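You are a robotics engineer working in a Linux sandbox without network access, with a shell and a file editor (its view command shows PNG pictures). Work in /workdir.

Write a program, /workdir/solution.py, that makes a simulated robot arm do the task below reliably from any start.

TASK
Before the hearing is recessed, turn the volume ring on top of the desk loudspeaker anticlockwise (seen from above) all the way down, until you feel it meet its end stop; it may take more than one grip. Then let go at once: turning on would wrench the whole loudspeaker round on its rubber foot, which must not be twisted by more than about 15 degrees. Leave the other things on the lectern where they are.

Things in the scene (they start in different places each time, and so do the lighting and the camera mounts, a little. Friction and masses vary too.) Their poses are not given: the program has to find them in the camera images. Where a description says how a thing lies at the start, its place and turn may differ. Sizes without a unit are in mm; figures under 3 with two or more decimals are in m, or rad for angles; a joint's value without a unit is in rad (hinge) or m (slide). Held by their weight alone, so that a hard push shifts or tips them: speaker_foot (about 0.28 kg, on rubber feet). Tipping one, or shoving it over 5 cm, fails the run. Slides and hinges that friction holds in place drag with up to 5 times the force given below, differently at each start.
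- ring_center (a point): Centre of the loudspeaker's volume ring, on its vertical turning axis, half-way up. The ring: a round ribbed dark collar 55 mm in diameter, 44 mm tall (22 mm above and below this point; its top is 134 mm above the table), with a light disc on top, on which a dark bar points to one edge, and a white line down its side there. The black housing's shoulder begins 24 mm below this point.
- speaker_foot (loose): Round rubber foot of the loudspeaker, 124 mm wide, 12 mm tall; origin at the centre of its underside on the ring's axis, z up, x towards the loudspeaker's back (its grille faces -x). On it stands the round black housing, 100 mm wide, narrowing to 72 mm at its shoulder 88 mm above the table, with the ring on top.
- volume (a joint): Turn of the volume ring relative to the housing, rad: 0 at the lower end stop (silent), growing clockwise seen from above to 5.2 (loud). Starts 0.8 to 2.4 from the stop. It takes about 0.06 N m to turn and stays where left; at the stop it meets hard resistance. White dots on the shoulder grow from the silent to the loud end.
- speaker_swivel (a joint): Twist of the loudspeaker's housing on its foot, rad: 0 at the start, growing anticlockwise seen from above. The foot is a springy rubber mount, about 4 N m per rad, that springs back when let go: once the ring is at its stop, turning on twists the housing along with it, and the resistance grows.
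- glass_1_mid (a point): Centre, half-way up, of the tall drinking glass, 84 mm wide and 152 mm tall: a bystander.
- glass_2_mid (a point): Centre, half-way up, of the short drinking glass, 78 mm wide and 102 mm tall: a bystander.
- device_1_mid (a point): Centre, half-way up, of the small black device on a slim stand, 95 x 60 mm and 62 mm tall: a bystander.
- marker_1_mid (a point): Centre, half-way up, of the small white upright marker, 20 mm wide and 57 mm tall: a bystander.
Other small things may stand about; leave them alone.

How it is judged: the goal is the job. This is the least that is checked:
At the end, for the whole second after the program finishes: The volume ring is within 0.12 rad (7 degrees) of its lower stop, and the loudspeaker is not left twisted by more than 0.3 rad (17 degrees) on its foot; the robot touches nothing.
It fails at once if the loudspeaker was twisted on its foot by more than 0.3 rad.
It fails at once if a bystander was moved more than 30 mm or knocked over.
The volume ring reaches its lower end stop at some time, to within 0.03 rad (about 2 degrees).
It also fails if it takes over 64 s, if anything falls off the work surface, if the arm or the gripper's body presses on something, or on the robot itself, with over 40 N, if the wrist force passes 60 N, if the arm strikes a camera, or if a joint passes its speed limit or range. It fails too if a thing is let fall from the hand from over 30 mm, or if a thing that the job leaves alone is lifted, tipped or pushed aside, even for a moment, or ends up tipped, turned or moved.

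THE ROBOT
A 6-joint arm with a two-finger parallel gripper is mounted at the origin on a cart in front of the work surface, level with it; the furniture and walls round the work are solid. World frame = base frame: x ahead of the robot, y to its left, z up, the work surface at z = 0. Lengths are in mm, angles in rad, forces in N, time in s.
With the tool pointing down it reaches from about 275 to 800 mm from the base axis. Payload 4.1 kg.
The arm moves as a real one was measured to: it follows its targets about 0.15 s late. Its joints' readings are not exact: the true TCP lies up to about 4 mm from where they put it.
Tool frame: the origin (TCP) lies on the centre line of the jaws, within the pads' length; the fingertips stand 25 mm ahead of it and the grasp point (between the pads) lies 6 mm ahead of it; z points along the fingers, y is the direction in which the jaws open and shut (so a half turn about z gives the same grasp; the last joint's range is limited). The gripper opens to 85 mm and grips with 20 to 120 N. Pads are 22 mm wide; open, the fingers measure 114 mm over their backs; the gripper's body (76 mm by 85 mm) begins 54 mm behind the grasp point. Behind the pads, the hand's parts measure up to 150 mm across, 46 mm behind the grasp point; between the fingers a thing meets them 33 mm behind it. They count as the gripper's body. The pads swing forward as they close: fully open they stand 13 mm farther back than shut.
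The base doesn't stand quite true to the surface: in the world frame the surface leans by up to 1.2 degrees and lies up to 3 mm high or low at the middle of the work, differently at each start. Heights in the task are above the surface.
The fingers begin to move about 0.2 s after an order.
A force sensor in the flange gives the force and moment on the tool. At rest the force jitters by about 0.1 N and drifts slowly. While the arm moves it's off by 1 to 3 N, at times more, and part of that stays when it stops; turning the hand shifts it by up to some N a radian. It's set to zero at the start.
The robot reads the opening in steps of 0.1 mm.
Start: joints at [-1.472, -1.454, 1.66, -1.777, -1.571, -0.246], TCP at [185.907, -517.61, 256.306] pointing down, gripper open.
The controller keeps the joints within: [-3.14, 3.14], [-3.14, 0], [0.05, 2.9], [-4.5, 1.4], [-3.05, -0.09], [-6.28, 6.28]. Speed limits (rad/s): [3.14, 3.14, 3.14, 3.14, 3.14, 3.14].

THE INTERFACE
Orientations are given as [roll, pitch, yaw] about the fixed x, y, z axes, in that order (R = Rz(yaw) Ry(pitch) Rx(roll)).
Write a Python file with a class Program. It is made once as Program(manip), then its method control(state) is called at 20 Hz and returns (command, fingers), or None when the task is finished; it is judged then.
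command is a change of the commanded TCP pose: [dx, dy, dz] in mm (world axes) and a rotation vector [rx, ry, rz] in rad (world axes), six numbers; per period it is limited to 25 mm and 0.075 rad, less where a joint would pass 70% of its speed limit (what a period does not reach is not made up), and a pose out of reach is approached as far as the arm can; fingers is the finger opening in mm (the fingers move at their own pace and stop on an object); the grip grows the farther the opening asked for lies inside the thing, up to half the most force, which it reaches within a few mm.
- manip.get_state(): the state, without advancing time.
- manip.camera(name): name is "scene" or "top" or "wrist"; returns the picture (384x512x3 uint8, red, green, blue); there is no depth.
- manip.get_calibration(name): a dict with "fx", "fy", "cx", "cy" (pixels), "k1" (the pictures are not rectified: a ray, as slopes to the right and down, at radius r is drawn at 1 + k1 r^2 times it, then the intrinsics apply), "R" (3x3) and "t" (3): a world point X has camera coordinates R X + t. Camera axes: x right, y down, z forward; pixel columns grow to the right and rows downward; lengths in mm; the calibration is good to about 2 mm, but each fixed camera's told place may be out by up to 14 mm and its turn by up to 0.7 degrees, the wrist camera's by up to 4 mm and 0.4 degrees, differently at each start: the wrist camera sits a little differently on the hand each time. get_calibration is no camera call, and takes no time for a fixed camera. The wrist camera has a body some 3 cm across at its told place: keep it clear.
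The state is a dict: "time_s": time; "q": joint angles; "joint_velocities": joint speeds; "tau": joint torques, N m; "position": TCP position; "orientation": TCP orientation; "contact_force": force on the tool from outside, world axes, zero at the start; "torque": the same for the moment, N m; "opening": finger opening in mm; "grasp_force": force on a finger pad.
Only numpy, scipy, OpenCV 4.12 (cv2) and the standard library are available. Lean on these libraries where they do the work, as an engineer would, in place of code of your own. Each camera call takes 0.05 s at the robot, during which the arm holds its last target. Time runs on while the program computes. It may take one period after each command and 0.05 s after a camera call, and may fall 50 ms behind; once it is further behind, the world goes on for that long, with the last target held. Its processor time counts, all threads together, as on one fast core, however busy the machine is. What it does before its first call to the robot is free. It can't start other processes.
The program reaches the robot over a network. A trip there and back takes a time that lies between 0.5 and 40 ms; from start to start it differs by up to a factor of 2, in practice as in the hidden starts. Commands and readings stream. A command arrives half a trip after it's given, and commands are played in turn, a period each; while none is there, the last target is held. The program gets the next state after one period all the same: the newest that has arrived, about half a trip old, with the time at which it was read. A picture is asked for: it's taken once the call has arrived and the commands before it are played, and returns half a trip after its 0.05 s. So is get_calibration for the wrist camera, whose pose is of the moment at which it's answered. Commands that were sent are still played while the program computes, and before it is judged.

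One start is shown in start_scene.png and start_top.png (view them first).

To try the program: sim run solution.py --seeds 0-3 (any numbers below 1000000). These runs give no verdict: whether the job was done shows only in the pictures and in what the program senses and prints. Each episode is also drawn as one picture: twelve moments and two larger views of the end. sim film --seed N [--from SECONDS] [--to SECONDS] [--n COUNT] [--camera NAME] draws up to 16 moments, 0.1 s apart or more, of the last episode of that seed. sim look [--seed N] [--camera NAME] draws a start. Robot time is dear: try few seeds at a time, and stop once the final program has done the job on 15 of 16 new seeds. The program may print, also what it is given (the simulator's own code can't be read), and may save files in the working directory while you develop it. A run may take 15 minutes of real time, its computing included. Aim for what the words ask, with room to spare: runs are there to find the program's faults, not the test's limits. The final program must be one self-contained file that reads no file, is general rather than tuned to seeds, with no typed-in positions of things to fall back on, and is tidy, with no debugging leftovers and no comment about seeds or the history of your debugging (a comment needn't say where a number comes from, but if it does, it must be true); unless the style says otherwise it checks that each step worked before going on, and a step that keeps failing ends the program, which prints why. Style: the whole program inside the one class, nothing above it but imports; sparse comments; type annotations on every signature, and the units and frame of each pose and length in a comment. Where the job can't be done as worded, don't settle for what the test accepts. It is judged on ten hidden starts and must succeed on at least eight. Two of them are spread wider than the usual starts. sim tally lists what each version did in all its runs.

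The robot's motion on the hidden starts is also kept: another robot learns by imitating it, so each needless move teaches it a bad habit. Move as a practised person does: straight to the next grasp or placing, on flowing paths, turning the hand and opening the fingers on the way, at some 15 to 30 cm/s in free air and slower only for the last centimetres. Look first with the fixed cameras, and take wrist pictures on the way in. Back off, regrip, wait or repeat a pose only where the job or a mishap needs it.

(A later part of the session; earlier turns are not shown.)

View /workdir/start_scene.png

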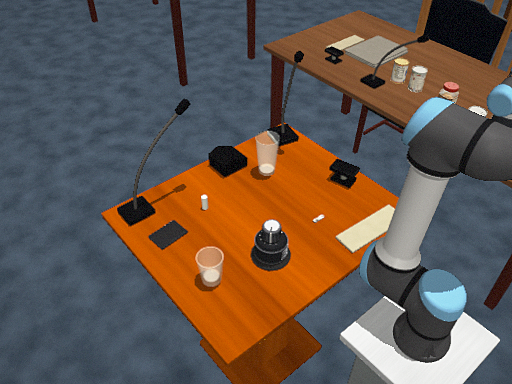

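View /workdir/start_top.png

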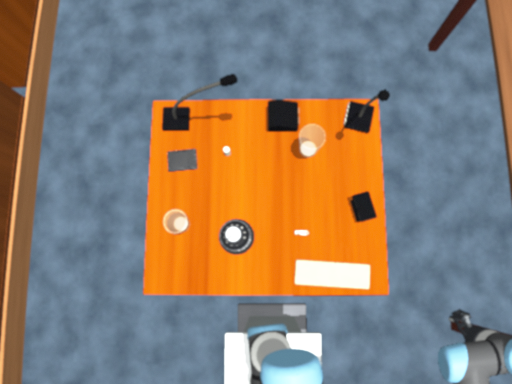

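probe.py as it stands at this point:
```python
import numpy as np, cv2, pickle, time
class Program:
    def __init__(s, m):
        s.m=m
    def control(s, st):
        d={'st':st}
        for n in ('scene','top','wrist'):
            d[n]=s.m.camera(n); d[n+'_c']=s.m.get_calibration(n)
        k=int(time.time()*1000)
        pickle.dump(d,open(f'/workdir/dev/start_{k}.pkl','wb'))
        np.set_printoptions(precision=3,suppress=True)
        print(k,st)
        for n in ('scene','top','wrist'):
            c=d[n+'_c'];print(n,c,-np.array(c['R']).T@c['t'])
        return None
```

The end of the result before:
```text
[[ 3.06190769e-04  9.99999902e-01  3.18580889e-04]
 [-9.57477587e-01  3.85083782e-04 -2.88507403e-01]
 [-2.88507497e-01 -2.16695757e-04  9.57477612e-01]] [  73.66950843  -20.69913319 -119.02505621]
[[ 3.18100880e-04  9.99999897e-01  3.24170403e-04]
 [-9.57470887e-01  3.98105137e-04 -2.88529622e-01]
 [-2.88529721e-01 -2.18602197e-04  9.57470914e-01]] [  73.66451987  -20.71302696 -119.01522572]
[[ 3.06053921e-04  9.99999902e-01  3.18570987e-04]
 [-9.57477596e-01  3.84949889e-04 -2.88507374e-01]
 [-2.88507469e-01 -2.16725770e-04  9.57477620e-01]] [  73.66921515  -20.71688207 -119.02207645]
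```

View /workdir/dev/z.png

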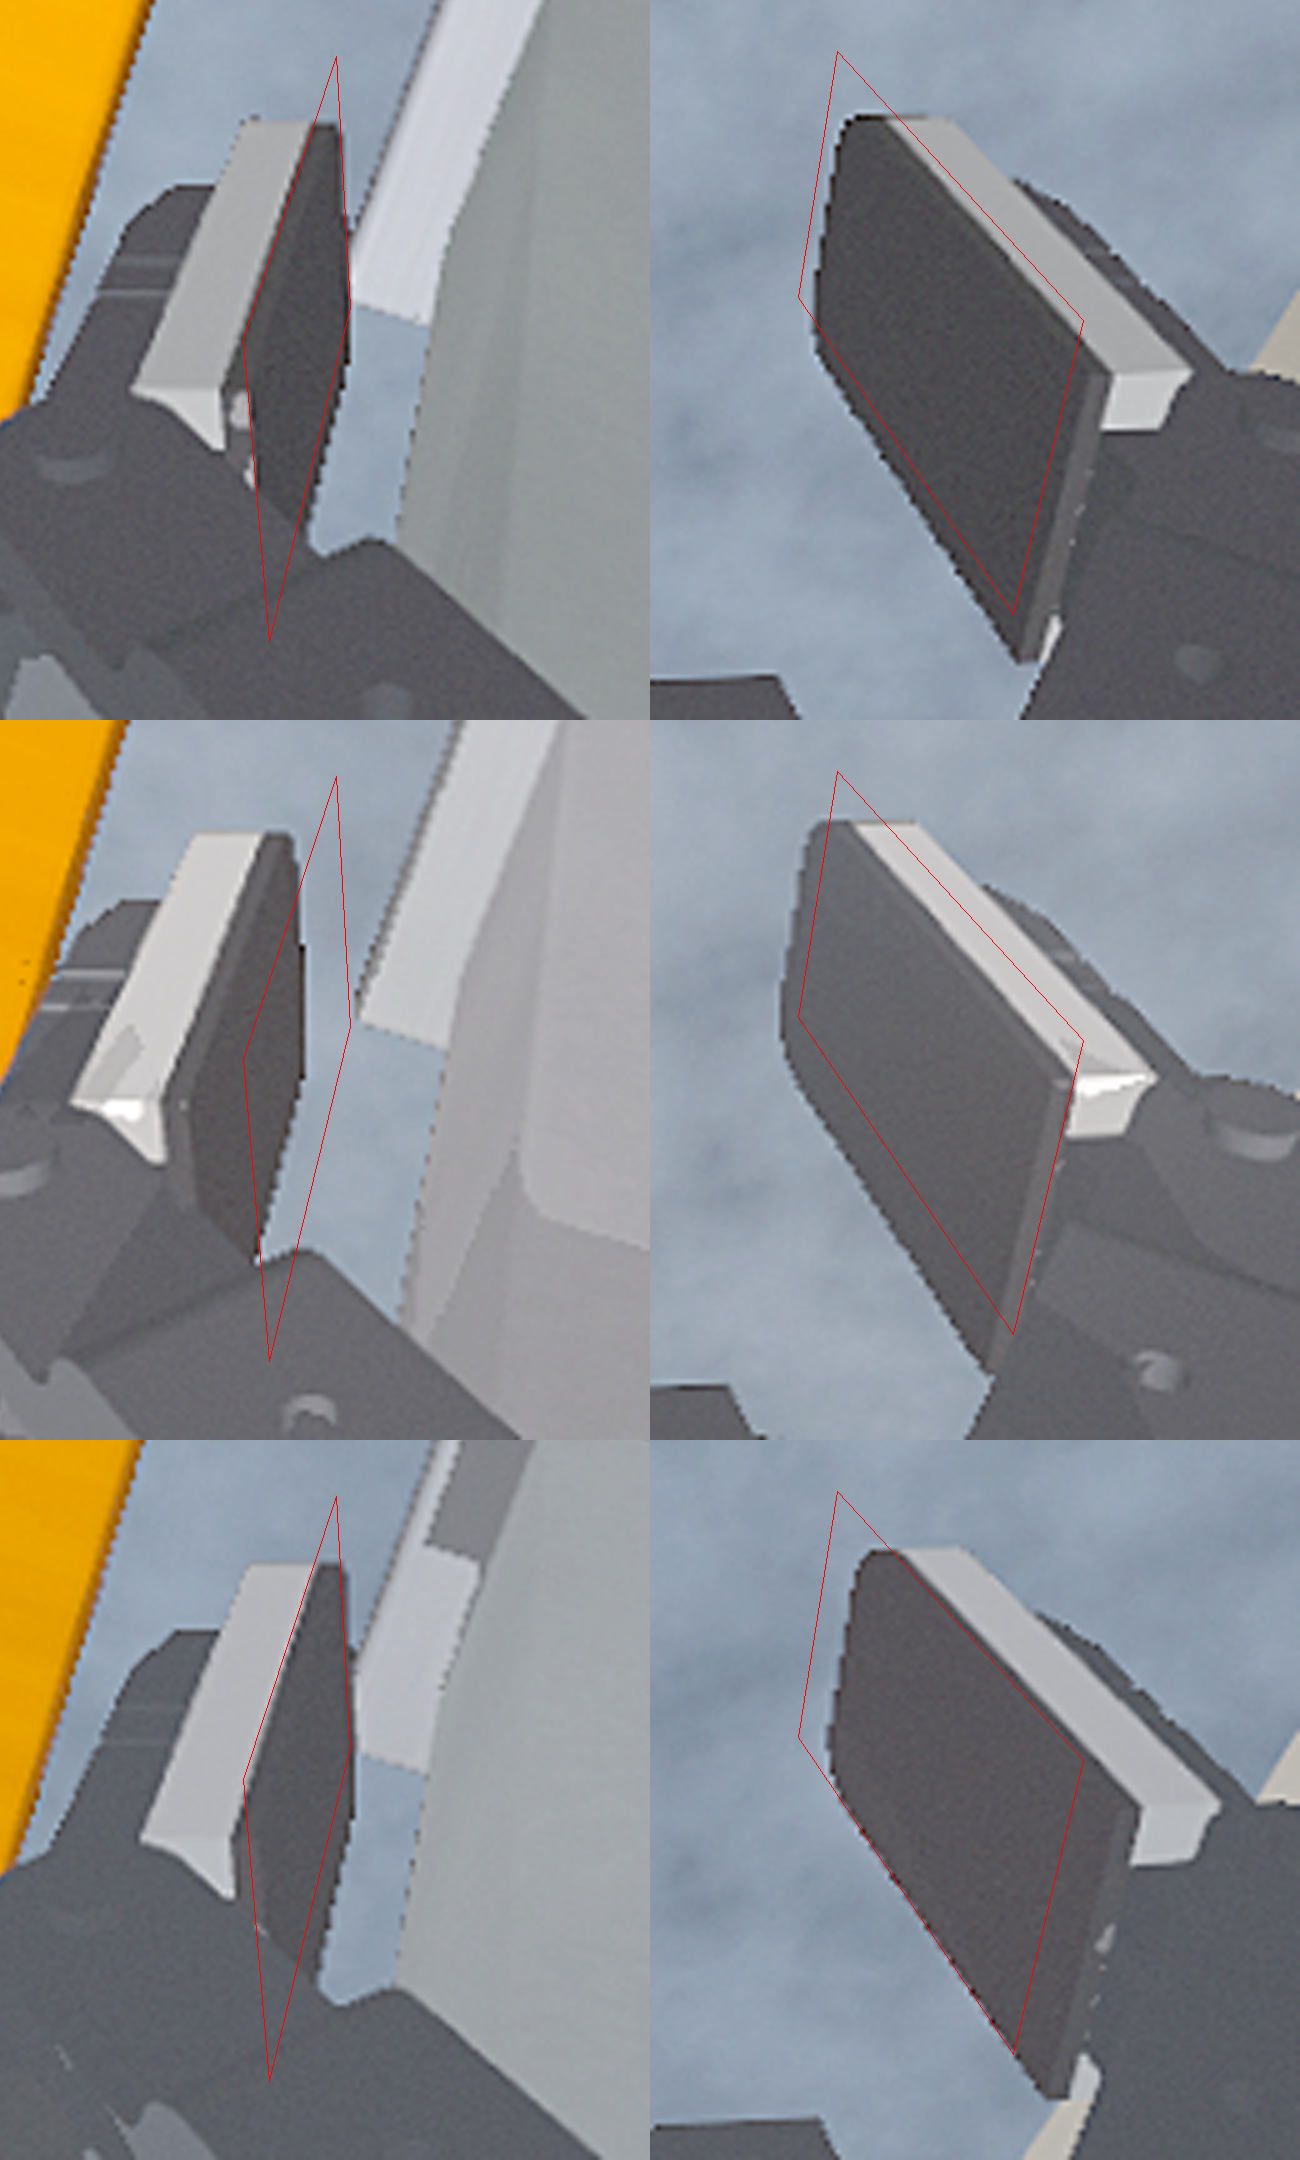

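```bash
cd /workdir; cat > probe.py <<'E'
import numpy as np, cv2, pickle, time
from scipy.spatial.transform import Rotation as Ro
def proj(c,P):
    X=P@c['R'].T+c['t'];x=X[...,:2]/X[...,2:];x=x*(1+c['k1']*(x**2).sum(-1,keepdims=True));return x*c['fx']+[c['cx'],c['cy']]
def find(im,c,cen,half,step):
    g=np.arange(-half,half,step);X,Y=np.meshgrid(cen[0]+g,cen[1]+g);P=np.dstack([X,Y,0*X+134])
    r=cv2.remap(im,proj(c,P).astype('f4'),None,cv2.INTER_LINEAR).astype('f4')
    k=np.arange(-40,40.1,step);rr=np.hypot(*np.meshgrid(k,k));a=(rr<22)*1.;b=((rr>26)&(rr<34))*1.
    s=cv2.filter2D(r.min(2),-1,a/a.sum())-cv2.filter2D(r.max(2),-1,b/b.sum())
    i=np.unravel_index(s.argmax(),s.shape);print(P[i],s[i]);return P[i]
class Program:
    def __init__(s, m):
        s.m=m;s.g=s.run();s.log=[];s.pics=[];s.f=85;s.ph=''
    def pic(s,n):
        im=s.m.camera(n);c=s.m.get_calibration(n);s.pics.append((n,im,c,s.m.get_state(),s.ph));return im,c
    def go(s,p,yaw,T,w=8):
        n=int(T*20);p0=s.p.copy();y0=s.y
        for i in range(1,n+1):
            u=i/n;u=u*u*(3-2*u);q=p0+(p-p0)*u;y=y0+(yaw-y0)*u
            d=np.r_[q-s.p,0,0,y-s.y];s.p=q;s.y=y;yield d
        for i in range(w): yield np.zeros(6)
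    def run(s):
        s.p=s.st['position'].copy();s.y=s.st['orientation'][2]
        s.pic('wrist');s.pic('scene')
        c=find(*s.pic('top'),(550,0),400,4.)
        yield from s.go(c+[0,0,110],-1.2,2.5)
        c=find(*s.pic('wrist'),c,70,.5)
        yield from s.go(c+[0,0,40],-1.2,.7)
        c=find(*s.pic('wrist'),c,70,.5)
        cs=[c]
        for y in(.37,1.94):
            yield from s.go(c+[0,0,40],y,1.8)
            cs.append(find(*s.pic('wrist'),c,70,.5))
        c=(cs[0]+cs[2])/2
        yield from s.go(c+[0,0,40],-1.2,3.4,0)
        s.ph='down'
        yield from s.go(c+[0,0,-14],-1.2,.8)
        s.pic('wrist');s.ph='grip'
        t0=s.st['torque'][2]
        s.f=45
        yield from s.go(s.p,s.y,1,0)
        s.pic('wrist');s.ph='turn'
        for i in range(110):
            s.y+=.025;yield np.r_[0,0,0,0,0,.025]
            if i%25==24:s.pic('wrist')
            if abs(s.st['torque'][2]-t0)>.6:break
        s.ph='open';s.f=85
        yield from s.go(s.p,s.y,1,0)
        s.pic('wrist')
        yield from s.go(c+[0,0,60],s.y,.7)
        s.pic('wrist')
    def control(s, st):
        s.st=st
        d=next(s.g,None)
        s.log.append((st,s.ph,s.p.copy(),s.y))
        if d is None:
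            k=int(time.time()*1000);print(k)
            pickle.dump((s.log,s.pics),open(f'/workdir/dev/p_{k}.pkl','wb'));return None
        return d,s.f
E
sim run probe.py --seeds 0-2
cat > dev/pl.py <<'E'
import pickle,sys,numpy as np,cv2
rows=[];ims=[]
def plot(t,Y,name):
    im=np.full((260,520,3),255,'uint8');Y=np.array(Y).reshape(len(t),-1);lo,hi=Y.min(),Y.max()+1e-9
    for s in range(int(t[0])+1,int(t[-1])+1):
        x=int((s-t[0])/(t[-1]-t[0])*510);cv2.line(im,(x,20),(x,260),(225,225,225));cv2.putText(im,str(s),(x,255),0,.35,(0,0,0))
    y=int(245-(0-lo)/(hi-lo)*220);cv2.line(im,(0,np.clip(y,-5,300)),(520,np.clip(y,-5,300)),(180,180,180))
    for y,c in zip(Y.T,[(0,0,255),(0,160,0),(255,0,0)]):
        cv2.polylines(im,[np.int32(np.c_[(t-t[0])/(t[-1]-t[0])*510,245-(y-lo)/(hi-lo)*220])],False,c)
    cv2.putText(im,f'{name} {lo:.3f}..{hi:.3f}',(5,14),0,.5,(0,0,0));return im
for f in sys.argv[1:]:
    log,pics=pickle.load(open(f,'rb'))[:2]
    L=[l[0] for l in log if l[1]];g=lambda k:np.array([s[k] for s in L]);t=g('time_s')
    rows.append(np.hstack([plot(t,g('contact_force'),'F '+f[-9:-4]),plot(t,g('torque')[:,:2],'Txy'),plot(t,g('torque')[:,2],'Tz'),plot(t,np.c_[g('opening'),g('grasp_force'),20*np.unwrap(g('orientation')[:,2])],'open,grip,yaw')]))
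    w=[p[1] for p in pics if p[0]=='wrist'];w=(w+[w[0]*0]*12)[:12];ims.append(np.vstack([np.hstack(w[i:i+4]) for i in(0,4,8)]))
cv2.imwrite('dev/pl.png',np.vstack(rows));cv2.imwrite('dev/w.png',ims[0][...,::-1])
E
python3 dev/pl.py dev/p_*
```

View /workdir/dev/pl.png

View /workdir/dev/w.png

```text
seed 0: ran (23.86 s)
  peaks (forces smoothed over 0.04 s; joint_speed as a share of its limit): {'wrist_N': 13.2, 'joint_speed': 0.44}
  printed:
    [ 534. -148.  134.] 151.0943
    [ 529. -150.  134.] 96.19321
    [ 525.5 -148.5  134. ] 48.87535
    [ 528.5 -151.   134. ] 74.9353
    [ 525.5 -150.   134. ] 77.39939
    1799188653176
seed 1: ran (23.88 s)
  peaks (forces smoothed over 0.04 s; joint_speed as a share of its limit): {'wrist_N': 9.82, 'joint_speed': 0.44}
  printed:
    [642. 136. 134.] 150.86807
    [658. 121. 134.] 106.36534
    [659.  116.5 134. ] 80.5828
    [659. 126. 134.] 42.363167
    [650. 120. 134.] 36.09645
    1799188654343
seed 2: ran (23.91 s)
  peaks (forces smoothed over 0.04 s; joint_speed as a share of its limit): {'wrist_N': 12.83, 'joint_speed': 0.44}
  printed:
    [442.  40. 134.] 146.07684
    [435.5  37.  134. ] 122.760345
    [435.5  36.5 134. ] 102.25397
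    [439.   38.5 134. ] 87.604706
    [434.  36. 134.] 113.77186
    1799188656827
seed 0 drawn, picture: /workdir/pics/film_6_0.png
seed 1 drawn, picture: /workdir/pics/film_6_1.png
seed 2 drawn, picture: /workdir/pics/film_6_2.png
3 run
```

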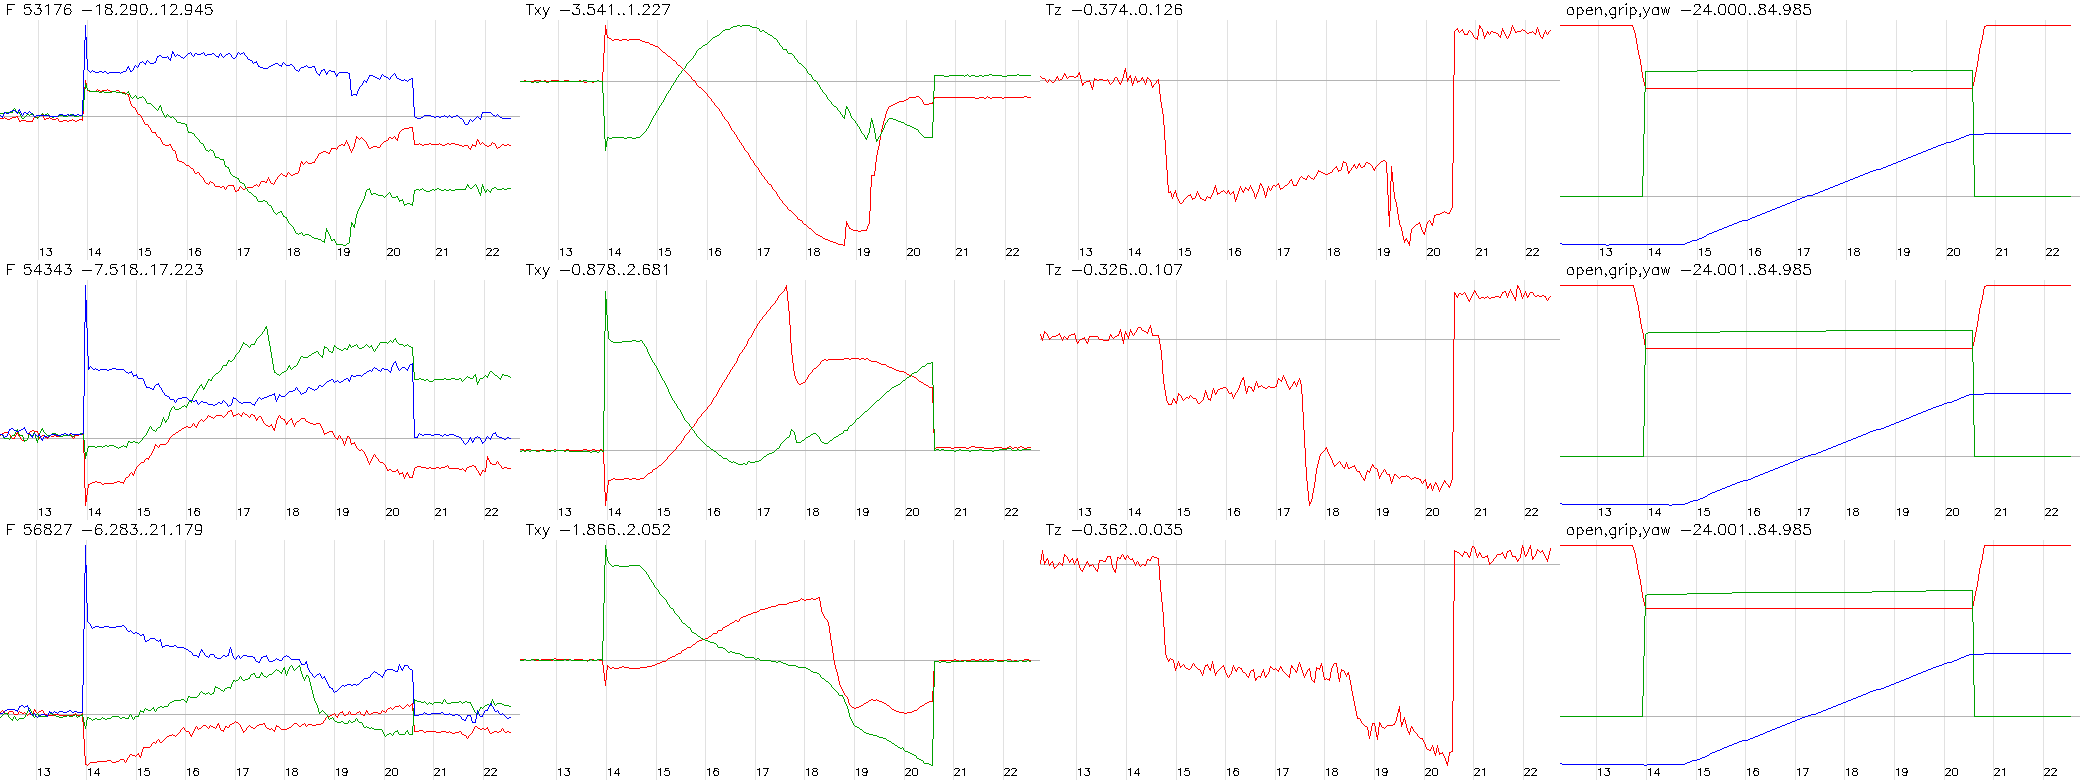

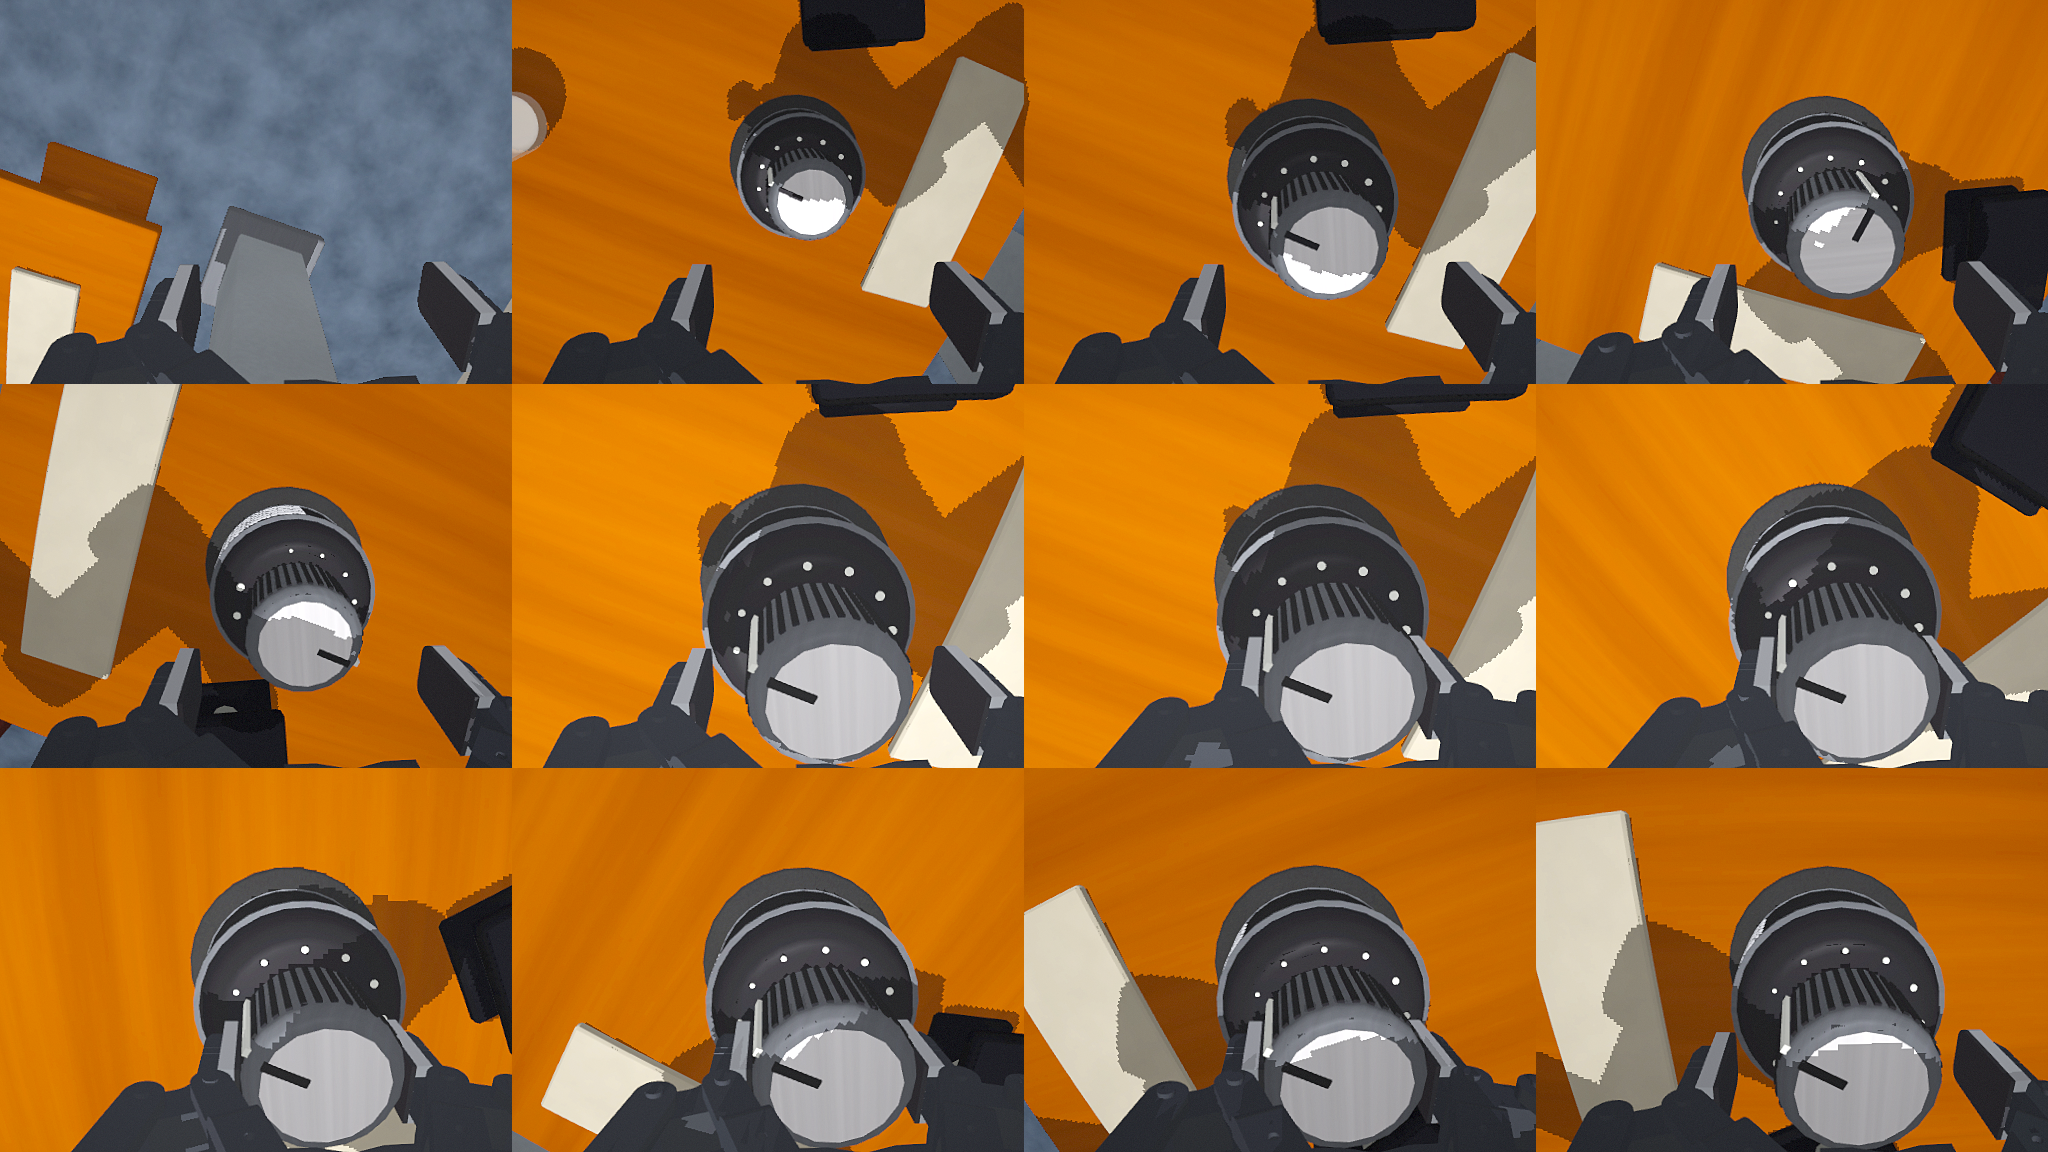

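```bash
cd /workdir; cat > dev/v.py <<'E'
import cv2,numpy as np,pickle,glob
from scipy.spatial.transform import Rotation as Ro
from scipy.optimize import least_squares,minimize
from scipy.ndimage import map_coordinates as mc
np.set_printoptions(precision=2,suppress=True,linewidth=160)
def proj(c,P):
    X=P@c['R'].T+c['t'];x=X[...,:2]/X[...,2:];x=x*(1+c['k1']*(x**2).sum(-1,keepdims=True));return x*c['fx']+[c['cx'],c['cy']]
def samp(im,c,P):
    u=proj(c,P);return mc(im,[u[...,1],u[...,0]],order=1,mode='nearest')
def rays(c,u):
    K=np.array([[c['fx'],0,c['cx']],[0,c['fy'],c['cy']],[0,0,1]])
    x=cv2.undistortPoints(u.reshape(-1,1,2),K,np.array([c['k1'],0,0,0]))[:,0];return np.c_[x,np.ones(len(x))]
def edge(im,c,cen,RD=22):
    g=np.arange(-60,60,1.);X,Y=np.meshgrid(cen[0]+g,cen[1]+g);P=np.dstack([X,Y,0*X+134])
    w=im.min(2).astype('f4');r=np.minimum(samp(w,c,P),170)
    k=np.arange(-30,30.1);rr=np.hypot(*np.meshgrid(k,k));a=(rr<21)*1.;b=((rr>23)&(rr<27))*1.
    s=cv2.filter2D(r,-1,a/a.sum()-b/b.sum());i=np.unravel_index(s.argmax(),s.shape);p=P[i]
    an=np.linspace(0,2*np.pi,90,endpoint=False);d=np.c_[np.cos(an),np.sin(an),0*an];o=-c['R'].T@c['t']
    for W in (4,1.5):
        rs=np.arange(RD-W,RD+W,.1)
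        f=lambda r:samp(w,c,p+d[:,None]*r[None,:,None])
        dr=f(rs-.4)-f(rs+.4);j=dr.argmax(1);ok=dr.max(1)>20
        u=proj(c,p+d*rs[j][:,None])[ok];v=rays(c,u);vw=v@c['R']
        res=lambda p:np.linalg.norm(o+vw*((p[2]-o[2])/vw[:,2:])-p,axis=1)-RD
        S=least_squares(res,p,loss='cauchy',f_scale=.25);p=S.x
    good=abs(S.fun)<.6
    print('  ',p,s.max(),good.sum(),S.fun[good].std())
    return v[good],p
if __name__=='__main__':
  for f in sorted(glob.glob('dev/p_*')):
    log,pics=pickle.load(open(f,'rb'));W=[p for p in pics if p[0]=='wrist'];cen=W[5][3]['position']
    E=[edge(p[1],p[2],cen) for p in W[1:6]]
    def res(x):
        out=[]
        for (v,_),p in zip(E,W[1:6]):
            c=p[2];Rt=Ro.from_euler('xyz',p[3]['orientation']).as_matrix()
            o=-c['R'].T@c['t']+Rt@np.r_[x[3:5],0];vw=Ro.from_rotvec(Rt@np.radians(x[6:9])).apply(v@c['R'])
            out.append(np.linalg.norm(o+vw*((x[2]-o[2])/vw[:,2:])-x[:3],axis=1)-x[5])
        return np.r_[np.concatenate(out),x[6:9]*1]
    S=least_squares(res,np.r_[E[1][1],0,0,22,0,0,0]);print(f,S.x,S.fun.std())
    # pads
    im,c,st=W[0][1:4];Rt=Ro.from_euler('xyz',st['orientation']).as_matrix();ct=dict(c,R=c['R']@Rt,t=c['R']@st['position']+c['t'])
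    g=np.log(cv2.GaussianBlur(im.max(2).astype('f4'),(0,0),.8)+10);g=cv2.GaussianBlur(np.minimum(im.max(2).astype('f4'),100),(0,0),1)
    A=[];N=[];h=42.7
    for s in(-1,1):
        for x in np.linspace(-8,8,12):A.append([x,s*h,12]);N.append([0,-s,0])
        for z in np.linspace(-8,9,12):A.append([-11,s*h,z]);N.append([0,-s,0])
        for z in np.linspace(-20,9,12):A.append([11,s*(h+1.5),z]);N.append([0,s,0])
        for y in np.linspace(.3,1.2,4):A.append([11,s*(h+y),12]);N.append([1,0,0])
    A=np.array(A);N=np.array(N)*.4
    sc=lambda d:(samp(g,ct,A+N-d[...,None,:])-samp(g,ct,A-N-d[...,None,:])).mean(-1)
    G=np.stack(np.meshgrid(*[np.arange(-7,7.1,.7)]*3),-1).reshape(-1,3);d=G[sc(G).argmax()]
    M=minimize(lambda d:-sc(d),d,method='Nelder-Mead');print('pads',M.x,-M.fun)
    # rectified dots
    T=[]
    for (v,p),w in zip(E,W[1:6]):
        gg=np.arange(-55,55,.3);X,Y=np.meshgrid(p[0]+gg,p[1]-gg)
        T.append(cv2.remap(w[1],proj(w[2],np.dstack([X,Y,0*X+p[2]-46])).astype('f4'),None,cv2.INTER_LINEAR))
    globals().setdefault('RR',[]).append(np.hstack(T))
  cv2.imwrite('dev/z.png',np.vstack(RR)[...,::-1])
E
python3 dev/v.py
```

View /workdir/dev/z.png

```text
   [ 525.58 -147.84  130.77] 90.40584 88 0.1823523034886821
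   [ 464.42 -141.91  136.19] 111.4699 20 0.35767332988076944
   [ 524.2  -154.83  132.47] 97.54189 88 0.1580983853328987
   [ 531.05 -155.29  132.82] 86.76199 88 0.1545458321926897
   [ 524.37 -148.26  134.87] 83.88601 88 0.16591731551320638
dev/p_1799188653176.pkl [ 526.14 -151.23  286.99  -80.68   25.69    7.35    4.18   23.46   -0.71] 1.419257860651875
pads [ 1.87 -1.18  6.56] 27.876964569091797
   [662.6  125.05 149.97] 44.60389 25 0.2628004424577685
   [659.86 120.39 143.95] 66.443275 44 0.2913422940342458
   [653.53 122.08 142.81] 89.756454 47 0.2702678173664923
   [650.86 117.2  141.89] 90.396385 46 0.2998303669392767
   [654.59 123.69 132.39] 77.408936 88 0.19034301126923653
dev/p_1799188654343.pkl [654.47 119.63 124.75  17.27   1.03  25.21  -2.78  -1.71   4.77] 0.77364290772704
pads [1.21 2.91 2.65] 26.10400390625
   [431.59  41.14 127.23] 82.43188 89 0.16507440347838367
   [431.44  41.14 129.48] 92.327705 88 0.16592968186189588
   [421.07 -21.21 142.93] 117.041435 21 0.3047612941475155
   [437.54  31.68 129.21] 93.55517 88 0.16826884666707168
   [431.38  41.02 131.56] 109.93428 87 0.20193533802799593
dev/p_1799188656827.pkl [434.7   34.44 285.22 -79.4   25.06   7.48   3.66  24.95   2.42] 1.6577501220253945
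pads [2.74 0.   2.03] 32.49980545043945
```

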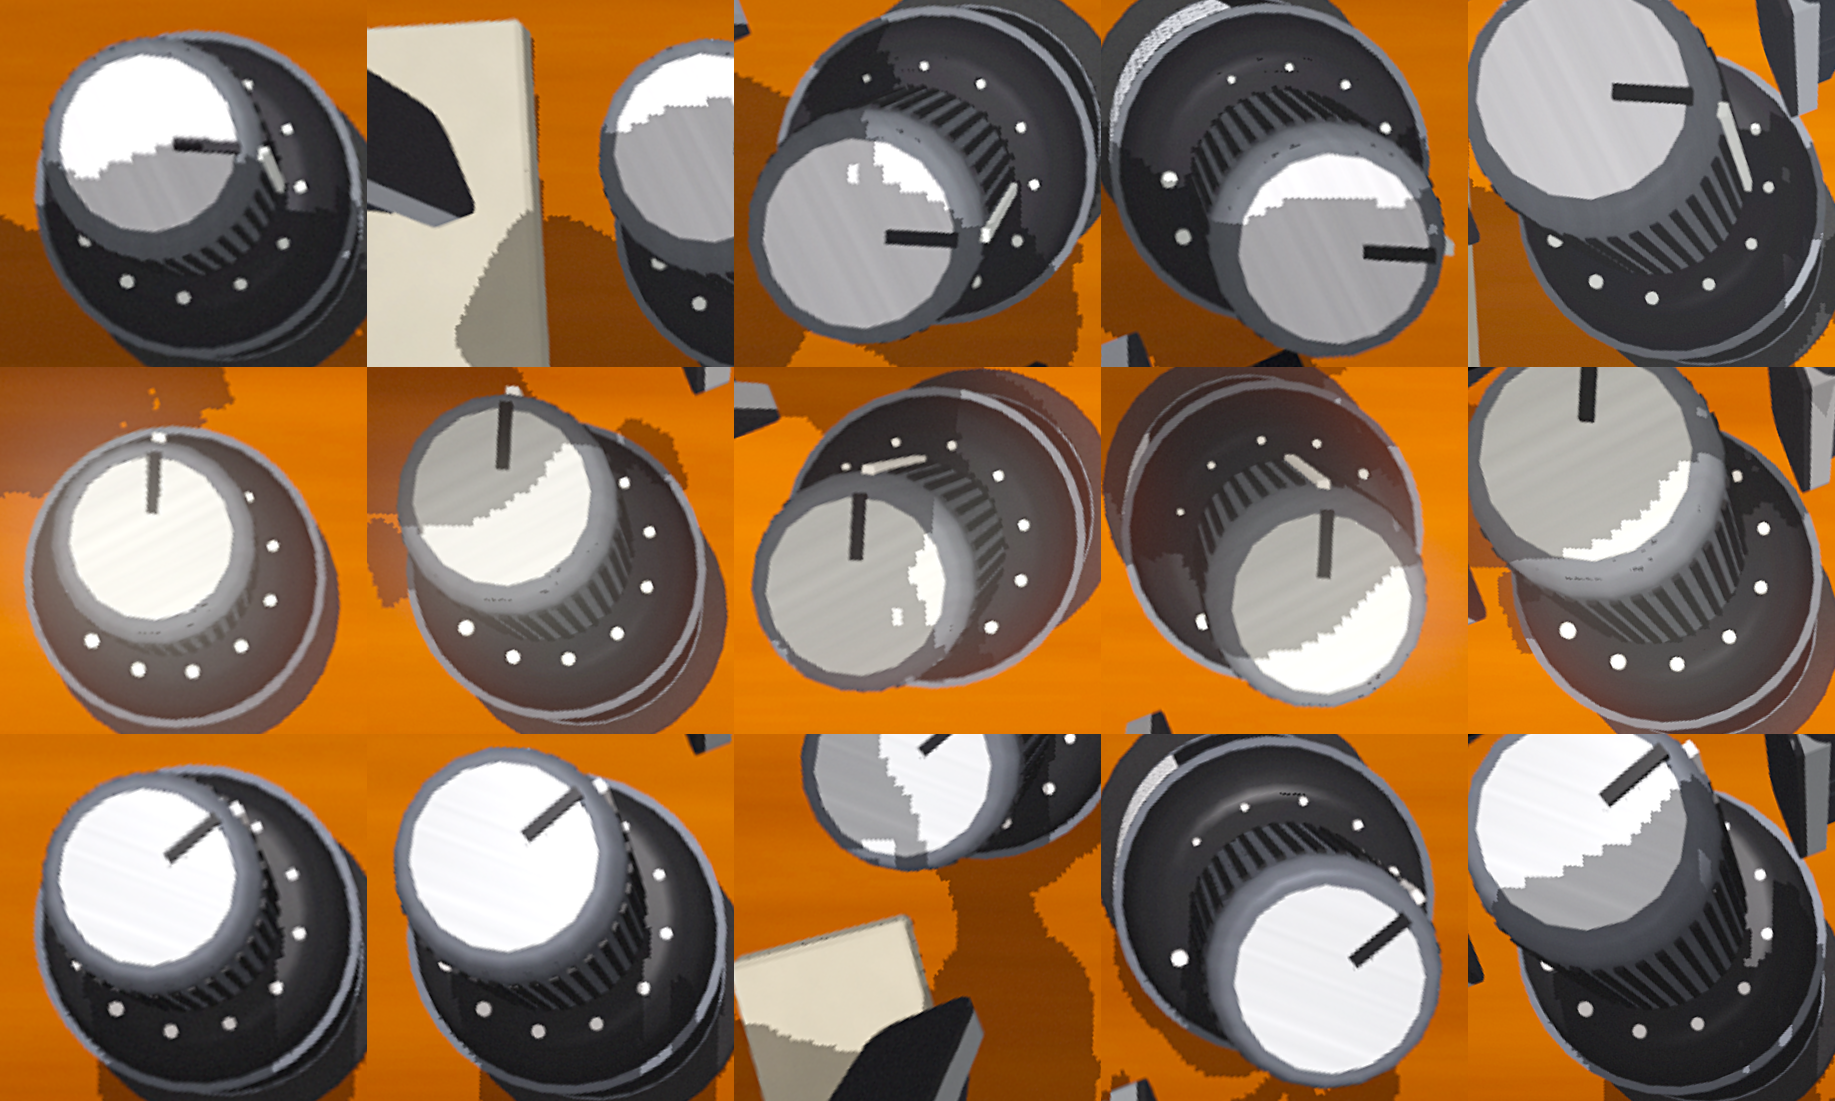

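```bash
cd /workdir; python3 - <<'E'
s=open('dev/v.py').read()
a=s.index("    w=im.min(2)");b=s.index("    an=np.linspace")
s=s[:a]+'''    w=im.min(2).astype('f4');m=im.max(2).astype('f4');A=samp(w,c,P);B=samp(m,c,P);s=0
    for a in np.arange(24)*np.pi/12:
        e=np.array([np.sin(a),np.cos(a)]);s=s+np.clip(np.roll(A,np.rint(e*18.5).astype(int),(0,1))-np.roll(B,np.rint(e*24.5).astype(int),(0,1)),0,50)/24
    s=cv2.GaussianBlur(s,(0,0),1.5);p=P[np.unravel_index(s.argmax(),s.shape)]
'''+s[b:]
s=s.replace("RD=22","RD=21.3").replace("f=lambda r:samp(w,","f=lambda w,r:samp(w,").replace("f(rs-.4)-f(rs+.4)","f(w,rs-.4)-f(m,rs+.4)")
s=s.replace("    # rectified","""    o=cv2.resize(im,None,fx=4,fy=4)
    for u in proj(ct,A-M.x):cv2.circle(o,tuple(np.int32(u*4+2)),2,(255,0,0),-1)
    globals().setdefault('PP',[]).append(o[1000:,500:]);cv2.imwrite('dev/pads.png',np.vstack(PP)[...,::-1])
    # rectified""")
open('dev/v.py','w').write(s)
E
python3 dev/v.py
```

View /workdir/dev/pads.png

```text
   [ 527.3  -149.78  138.11] 46.197014 88 0.176000644073
   [ 526.49 -150.1   138.2 ] 44.205566 88 0.1583207548124289
   [ 526.17 -153.18  137.52] 42.962505 88 0.15695240487552092
   [ 529.42 -153.15  137.85] 42.123444 88 0.1510355898757869
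   [ 525.85 -150.21  138.13] 39.451473 88 0.16643367105128987
dev/p_1799188653176.pkl [ 527.91 -151.55  138.77    1.62   -2.58   21.24   -0.69    0.04    0.02] 0.16530158151471838
pads [ 1.87 -1.18  6.56] 27.876964569091797
   [657.07 122.2  135.46] 46.96437 89 0.17488002525935412
   [656.51 121.74 135.69] 43.631886 88 0.17660814436538314
   [651.88 121.54 135.93] 39.350143 87 0.14769069406837773
   [652.03 116.58 135.41] 43.170677 88 0.16426343220051043
   [656.03 121.59 135.76] 38.9814 88 0.18784959864691367
dev/p_1799188654343.pkl [654.27 119.27 136.3    0.74   2.08  21.2   -0.48   0.2    0.26] 0.17944849758748507
pads [1.21 2.91 2.65] 26.10400390625
   [433.35  39.19 134.61] 46.85735 89 0.1589723466566909
   [433.    39.11 134.59] 45.520912 88 0.1554795572503825
   [431.67  34.86 134.05] 41.962593 89 0.1601213406210043
   [436.04  33.73 134.31] 46.45721 88 0.15849321970105276
   [432.9   38.98 134.89] 44.325424 86 0.1949631246440992
dev/p_1799188656827.pkl [434.52  36.48 135.47   2.25  -0.92  21.16  -0.23   0.1    0.01] 0.1682452143166557
pads [2.74 0.   2.03] 32.49980545043945
```

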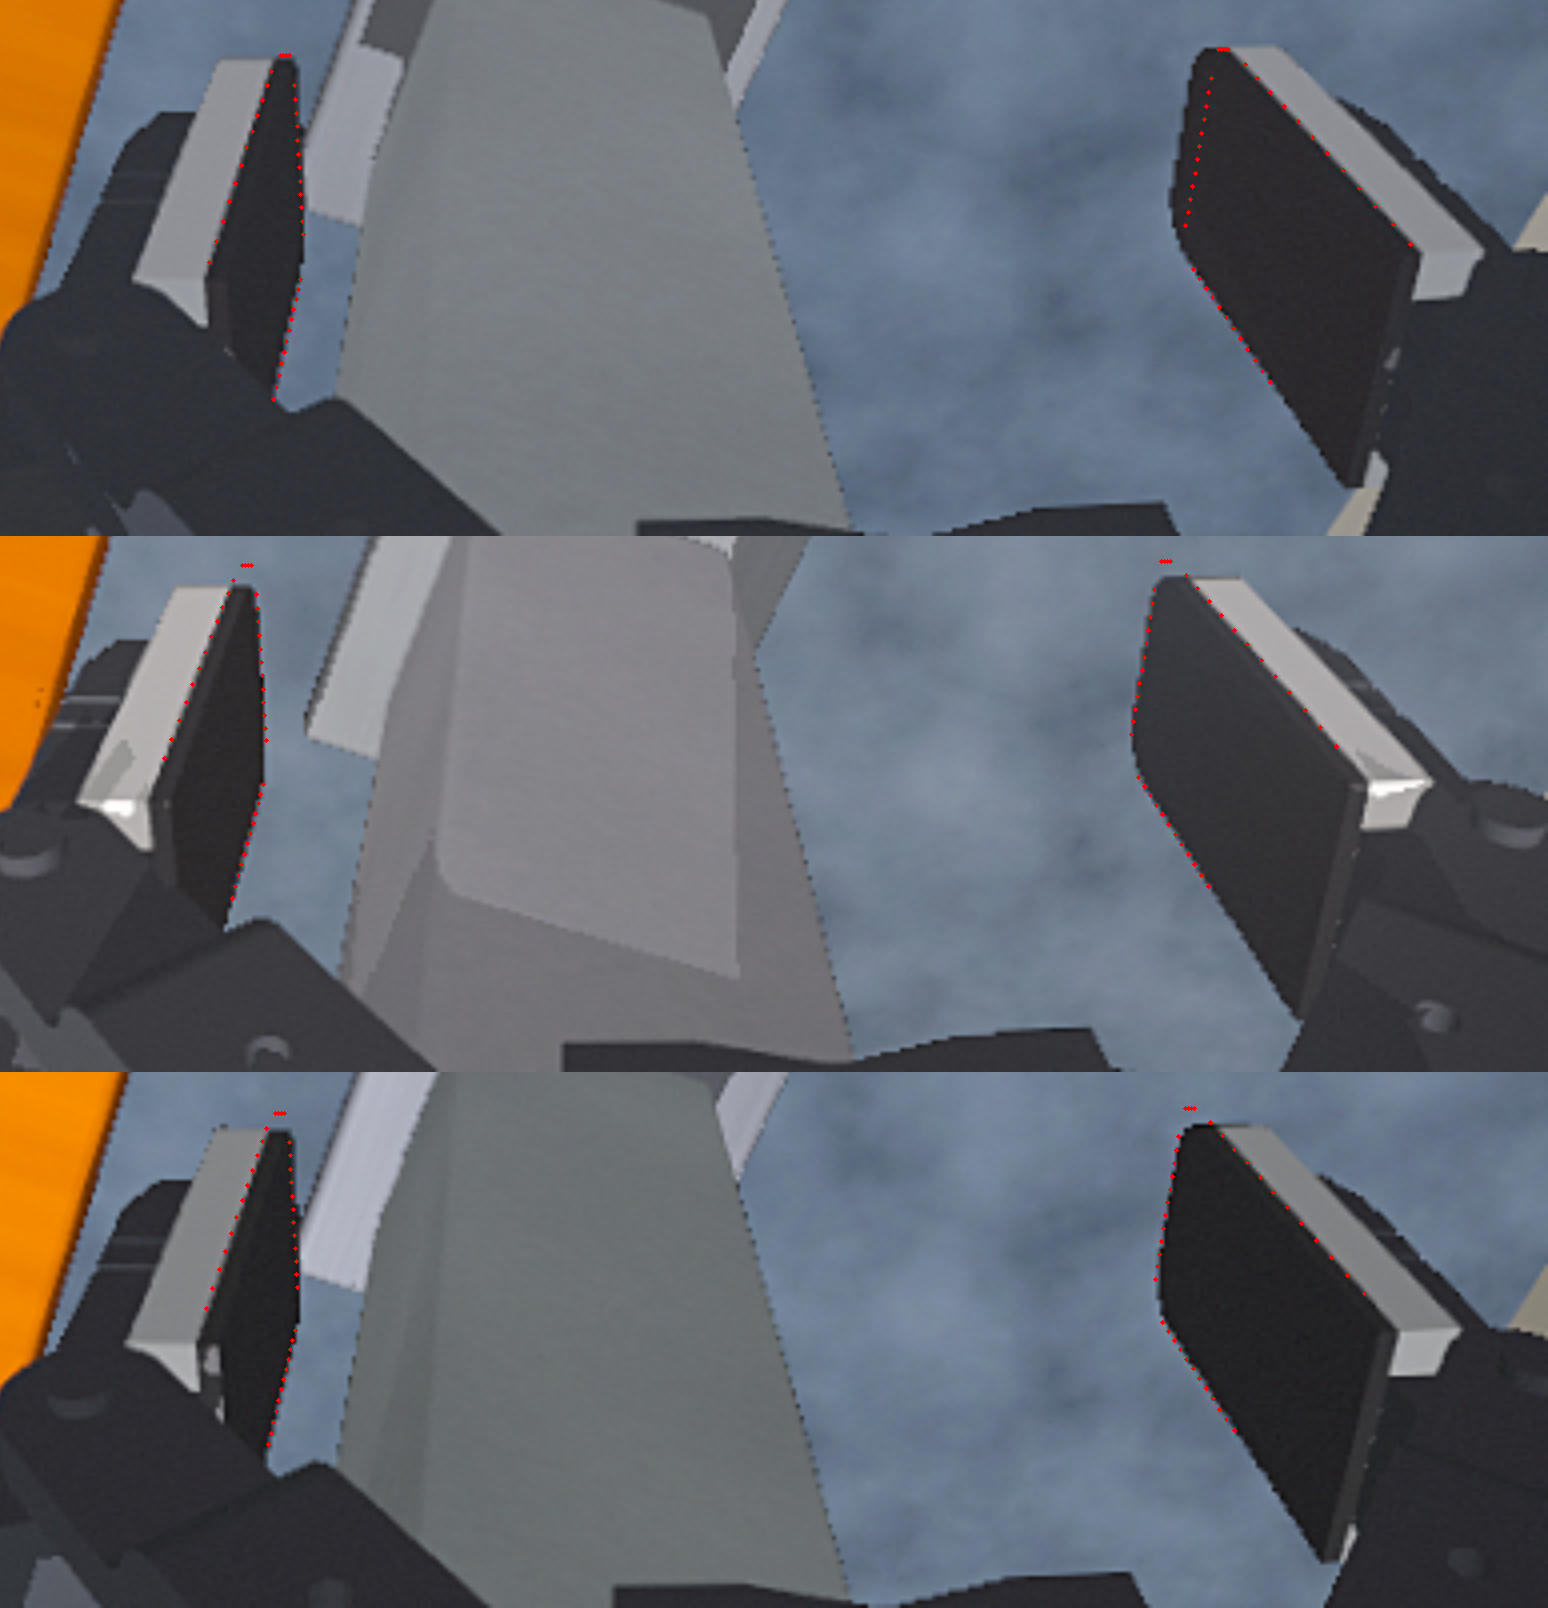

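```bash
cd /workdir; cat > dev/v2.py <<'E'
import sys;sys.path.insert(0,'dev')
from v import *
D=[];Ws=[]
for f in sorted(glob.glob('dev/p_*')):
    log,pics=pickle.load(open(f,'rb'));W=[p for p in pics if p[0]=='wrist'];Ws.append(W)
    im,c,st=W[0][1:4];Rt=Ro.from_euler('xyz',st['orientation']).as_matrix();ct=dict(c,R=c['R']@Rt,t=c['R']@st['position']+c['t'])
    D.append((cv2.GaussianBlur(np.minimum(im.max(2).astype('f4'),110),(0,0),1.2),ct))
def model(m):
    h,tip,hw,th,top=m;A=[];N=[]
    for s in(-1,1):
        for x in np.linspace(-8,8,12):A.append([x,s*h,tip]);N.append([0,-s,0])
        for z in np.linspace(-8,7,12):A.append([-hw,s*h,z]);N.append([0,-s,0])
        for z in np.linspace(-20,7,12):A.append([hw,s*(h+th),z]);N.append([0,s,0])
        for y in np.linspace(.3,1.2,6):A.append([top,s*(h+y),tip]);N.append([1,0,0])
    return np.array(A),np.array(N)*.4
def sc(k,m,d):
    A,N=model(m);g,ct=D[k];return (samp(g,ct,A+N-d[...,None,:])-samp(g,ct,A-N-d[...,None,:])).mean(-1)
T=np.array([[1.95,-.81,2],[1.59,3.02,2],[3.06,-.44,2]])
f=lambda x:-sum(sc(k,np.r_[42.7,x[:4]],x[4+3*k:7+3*k]) for k in range(3))+20*(x[4::3]-T[:,0]).mean()**2
for tip in(10,11,12):
  M=minimize(f,np.r_[tip,11,1.5,10.3,T.ravel()],method='Powell');M=minimize(f,M.x,method='BFGS',options=dict(eps=.02));print(M.x,M.fun)
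for W in Ws:
  print()
  for w in W[1:6]:
    v,p=edge(w[1],w[2],W[5][3]['position'])
    gg=np.arange(-45,45,.2);X,Y=np.meshgrid(gg,gg);r=samp(w[1].min(2).astype('f4'),w[2],np.dstack([X,Y,0*X-46])+p)
    th=cv2.morphologyEx(r,cv2.MORPH_TOPHAT,np.ones((35,35)))
    n,lab,stt,ce=cv2.connectedComponentsWithStats((th>55).astype('u1'));out=[]
    for i in range(1,n):
        xy=ce[i]*.2-45;R=np.hypot(*xy)
        if 30<R<39 and 30<stt[i,4]<700 and .7<stt[i,2]/stt[i,3]<1.4:
            vv=th[lab==i];out.append((np.arctan2(xy[1],xy[0]),R,2*np.sqrt((vv>.5*np.percentile(vv,85)).sum()/np.pi)*.2,vv.max()))
    print(np.array(sorted(out)).T)
E
python3 dev/v2.py
```

```text
[11.23 10.77  1.67  9.18  1.92 -1.07  2.27  1.46  2.9   1.96  2.91 -0.24  1.09] -102.78321872234753
[11.23 10.78  1.67  9.19  1.93 -1.07  2.26  1.46  2.9   1.97  2.9  -0.24  1.12] -102.78598844467365
[11.25 10.78  1.67  9.18  1.92 -1.07  2.27  1.46  2.9   1.99  2.91 -0.24  1.12] -102.79427072648843

   [ 527.3  -149.78  138.11] 46.197014 88 0.176000644073
[[ -2.63  -2.11  -1.58  -1.06  -0.54  -0.02   0.5    1.  ]
 [ 33.7   32.86  32.97  33.25  33.51  33.73  34.08  34.75]
 [  3.     4.05   3.85   3.47   3.34   3.49   3.12   2.56]
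 [167.25 169.62 162.04 166.74 165.91 226.27 213.92 213.43]]
   [ 526.49 -150.1   138.2 ] 44.205566 88 0.1583207548124289
[[ -2.63  -2.11  -1.58  -1.06  -0.54  -0.01   0.5 ]
 [ 33.51  32.76  32.9   33.21  33.45  33.78  34.14]
 [  3.25   4.16   3.82   3.61   3.43   3.2    3.14]
 [162.31 163.43 174.62 160.81 159.81 167.67 209.91]]
   [ 526.17 -153.18  137.52] 42.962505 88 0.15695240487552092
[[ -1.05  -0.54  -0.02   0.5    1.01   1.53   2.04]
 [ 33.72  33.38  33.58  33.89  34.02  34.17  34.17]
 [  2.59   3.4    3.04   2.94   2.79   2.57   2.16]
 [171.75 171.19 227.42 202.72 195.88 205.36 173.92]]
   [ 529.42 -153.15  137.85] 42.123444 88 0.1510355898757869
[[ -2.64   0.02   0.49   1.     1.52   2.04   3.12]
 [ 33.42  32.75  33.81  33.76  33.67  33.68  33.47]
 [  4.57   1.61   3.05   2.75   2.36   2.25   4.44]
 [158.67  73.65 222.46 224.18 213.42 203.93 224.67]]
   [ 525.85 -150.21  138.13] 39.451473 88 0.16643367105128987
[[ -2.63  -2.11  -1.58  -1.06  -0.53  -0.01   0.51]
 [ 33.36  32.74  32.95  33.16  33.43  33.82  34.31]
 [  3.59   4.28   3.88   3.66   3.39   3.27   3.15]
 [190.66 204.84 198.73 184.91 185.57 188.62 197.24]]

   [657.07 122.2  135.46] 46.96437 89 0.17488002525935412
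[[ -2.4   -1.88  -1.36  -0.83  -0.31   0.22   0.74]
 [ 33.87  33.56  33.32  33.14  33.06  33.12  33.76]
 [  4.68   4.59   4.42   4.16   3.88   3.58   2.77]
 [177.97 185.73 182.22 176.47 182.98 188.54 190.36]]
   [656.51 121.74 135.69] 43.631886 88 0.17660814436538314
[[ -2.4   -1.88  -1.36  -0.84  -0.31   0.22   0.74]
 [ 33.87  33.57  33.36  33.21  33.12  33.1   33.26]
 [  4.84   4.36   4.26   4.03   3.82   3.6    3.37]
 [196.53 203.44 196.01 198.92 213.98 204.48 212.05]]
   [651.88 121.54 135.93] 39.350143 87 0.14769069406837773
[[ -0.84  -0.31   0.22   0.74   1.27   1.8    2.31]
 [ 33.14  32.97  33.    33.1   33.32  33.64  34.14]
 [  4.02   3.82   3.55   3.34   2.85   2.73   2.4 ]
 [201.08 198.99 190.38 196.12 185.88 200.17 200.16]]
   [652.03 116.58 135.41] 43.170677 88 0.16426343220051043
[[ -2.4   -1.75   0.74   1.27   1.79   2.31   2.82]
 [ 34.79  37.4   33.18  33.37  33.63  33.89  34.02]
 [  4.09   4.35   3.18   2.72   2.58   2.29   2.02]
 [222.31  96.49 177.98 184.38 190.49 186.87 192.88]]
   [656.03 121.59 135.76] 38.9814 88 0.18784959864691367
[[ -2.4   -1.88  -1.36  -0.84  -0.31   0.22   0.74]
 [ 33.87  33.56  33.38  33.22  33.13  33.15  33.41]
 [  4.9    4.62   4.3    4.04   3.88   3.69   3.11]
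 [210.2  205.48 210.23 212.75 215.05 212.35 204.48]]

   [433.35  39.19 134.61] 46.85735 89 0.1589723466566909
[[ -2.74  -2.22  -1.69  -1.17  -0.64  -0.13   0.39   0.9    1.13   1.42]
 [ 34.55  33.04  33.06  33.24  33.56  33.56  33.88  34.06  35.58  30.62]
 [  2.2    4.41   4.07   3.78   3.67   3.76   3.43   3.29   3.97   4.59]
 [212.93 181.53 179.04 178.17 216.84 212.21 199.13 204.68 184.77 131.27]]
   [433.    39.11 134.59] 45.520912 88 0.1554795572503825
[[ -2.72  -2.22  -1.69  -1.17  -0.64   1.5 ]
 [ 34.35  33.    33.03  33.32  33.63  38.14]
 [  2.62   4.43   4.04   3.85   3.62   4.38]
 [229.33 171.38 182.55 172.16 222.27 130.48]]
   [431.67  34.86 134.05] 41.962593 89 0.1601213406210043
[[ -1.15  -0.64  -0.13   0.38   1.41   1.93]
 [ 34.34  33.83  33.99  34.15  34.2   33.91]
 [  2.46   3.62   3.39   3.22   2.78   2.62]
 [169.9  230.1  219.2  217.54 199.73 211.28]]
   [436.04  33.73 134.31] 46.45721 88 0.15849321970105276
[[ -2.76   0.01   0.39   0.89   1.4    2.43]
 [ 32.86  30.79  35.    34.45  34.23  33.63]
 [  4.9    4.53   2.48   2.96   2.62   2.25]
 [239.12 150.85 226.46 212.88 224.49 210.47]]
   [432.9   38.98 134.89] 44.325424 86 0.1949631246440992
[[ -2.73  -2.22  -1.69  -1.17  -0.64   1.73]
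 [ 34.33  32.91  32.97  33.17  33.37  38.06]
 [  2.46   4.49   4.12   3.88   3.67   1.55]
 [228.54 184.2  171.38 174.04 173.07  99.52]]
```

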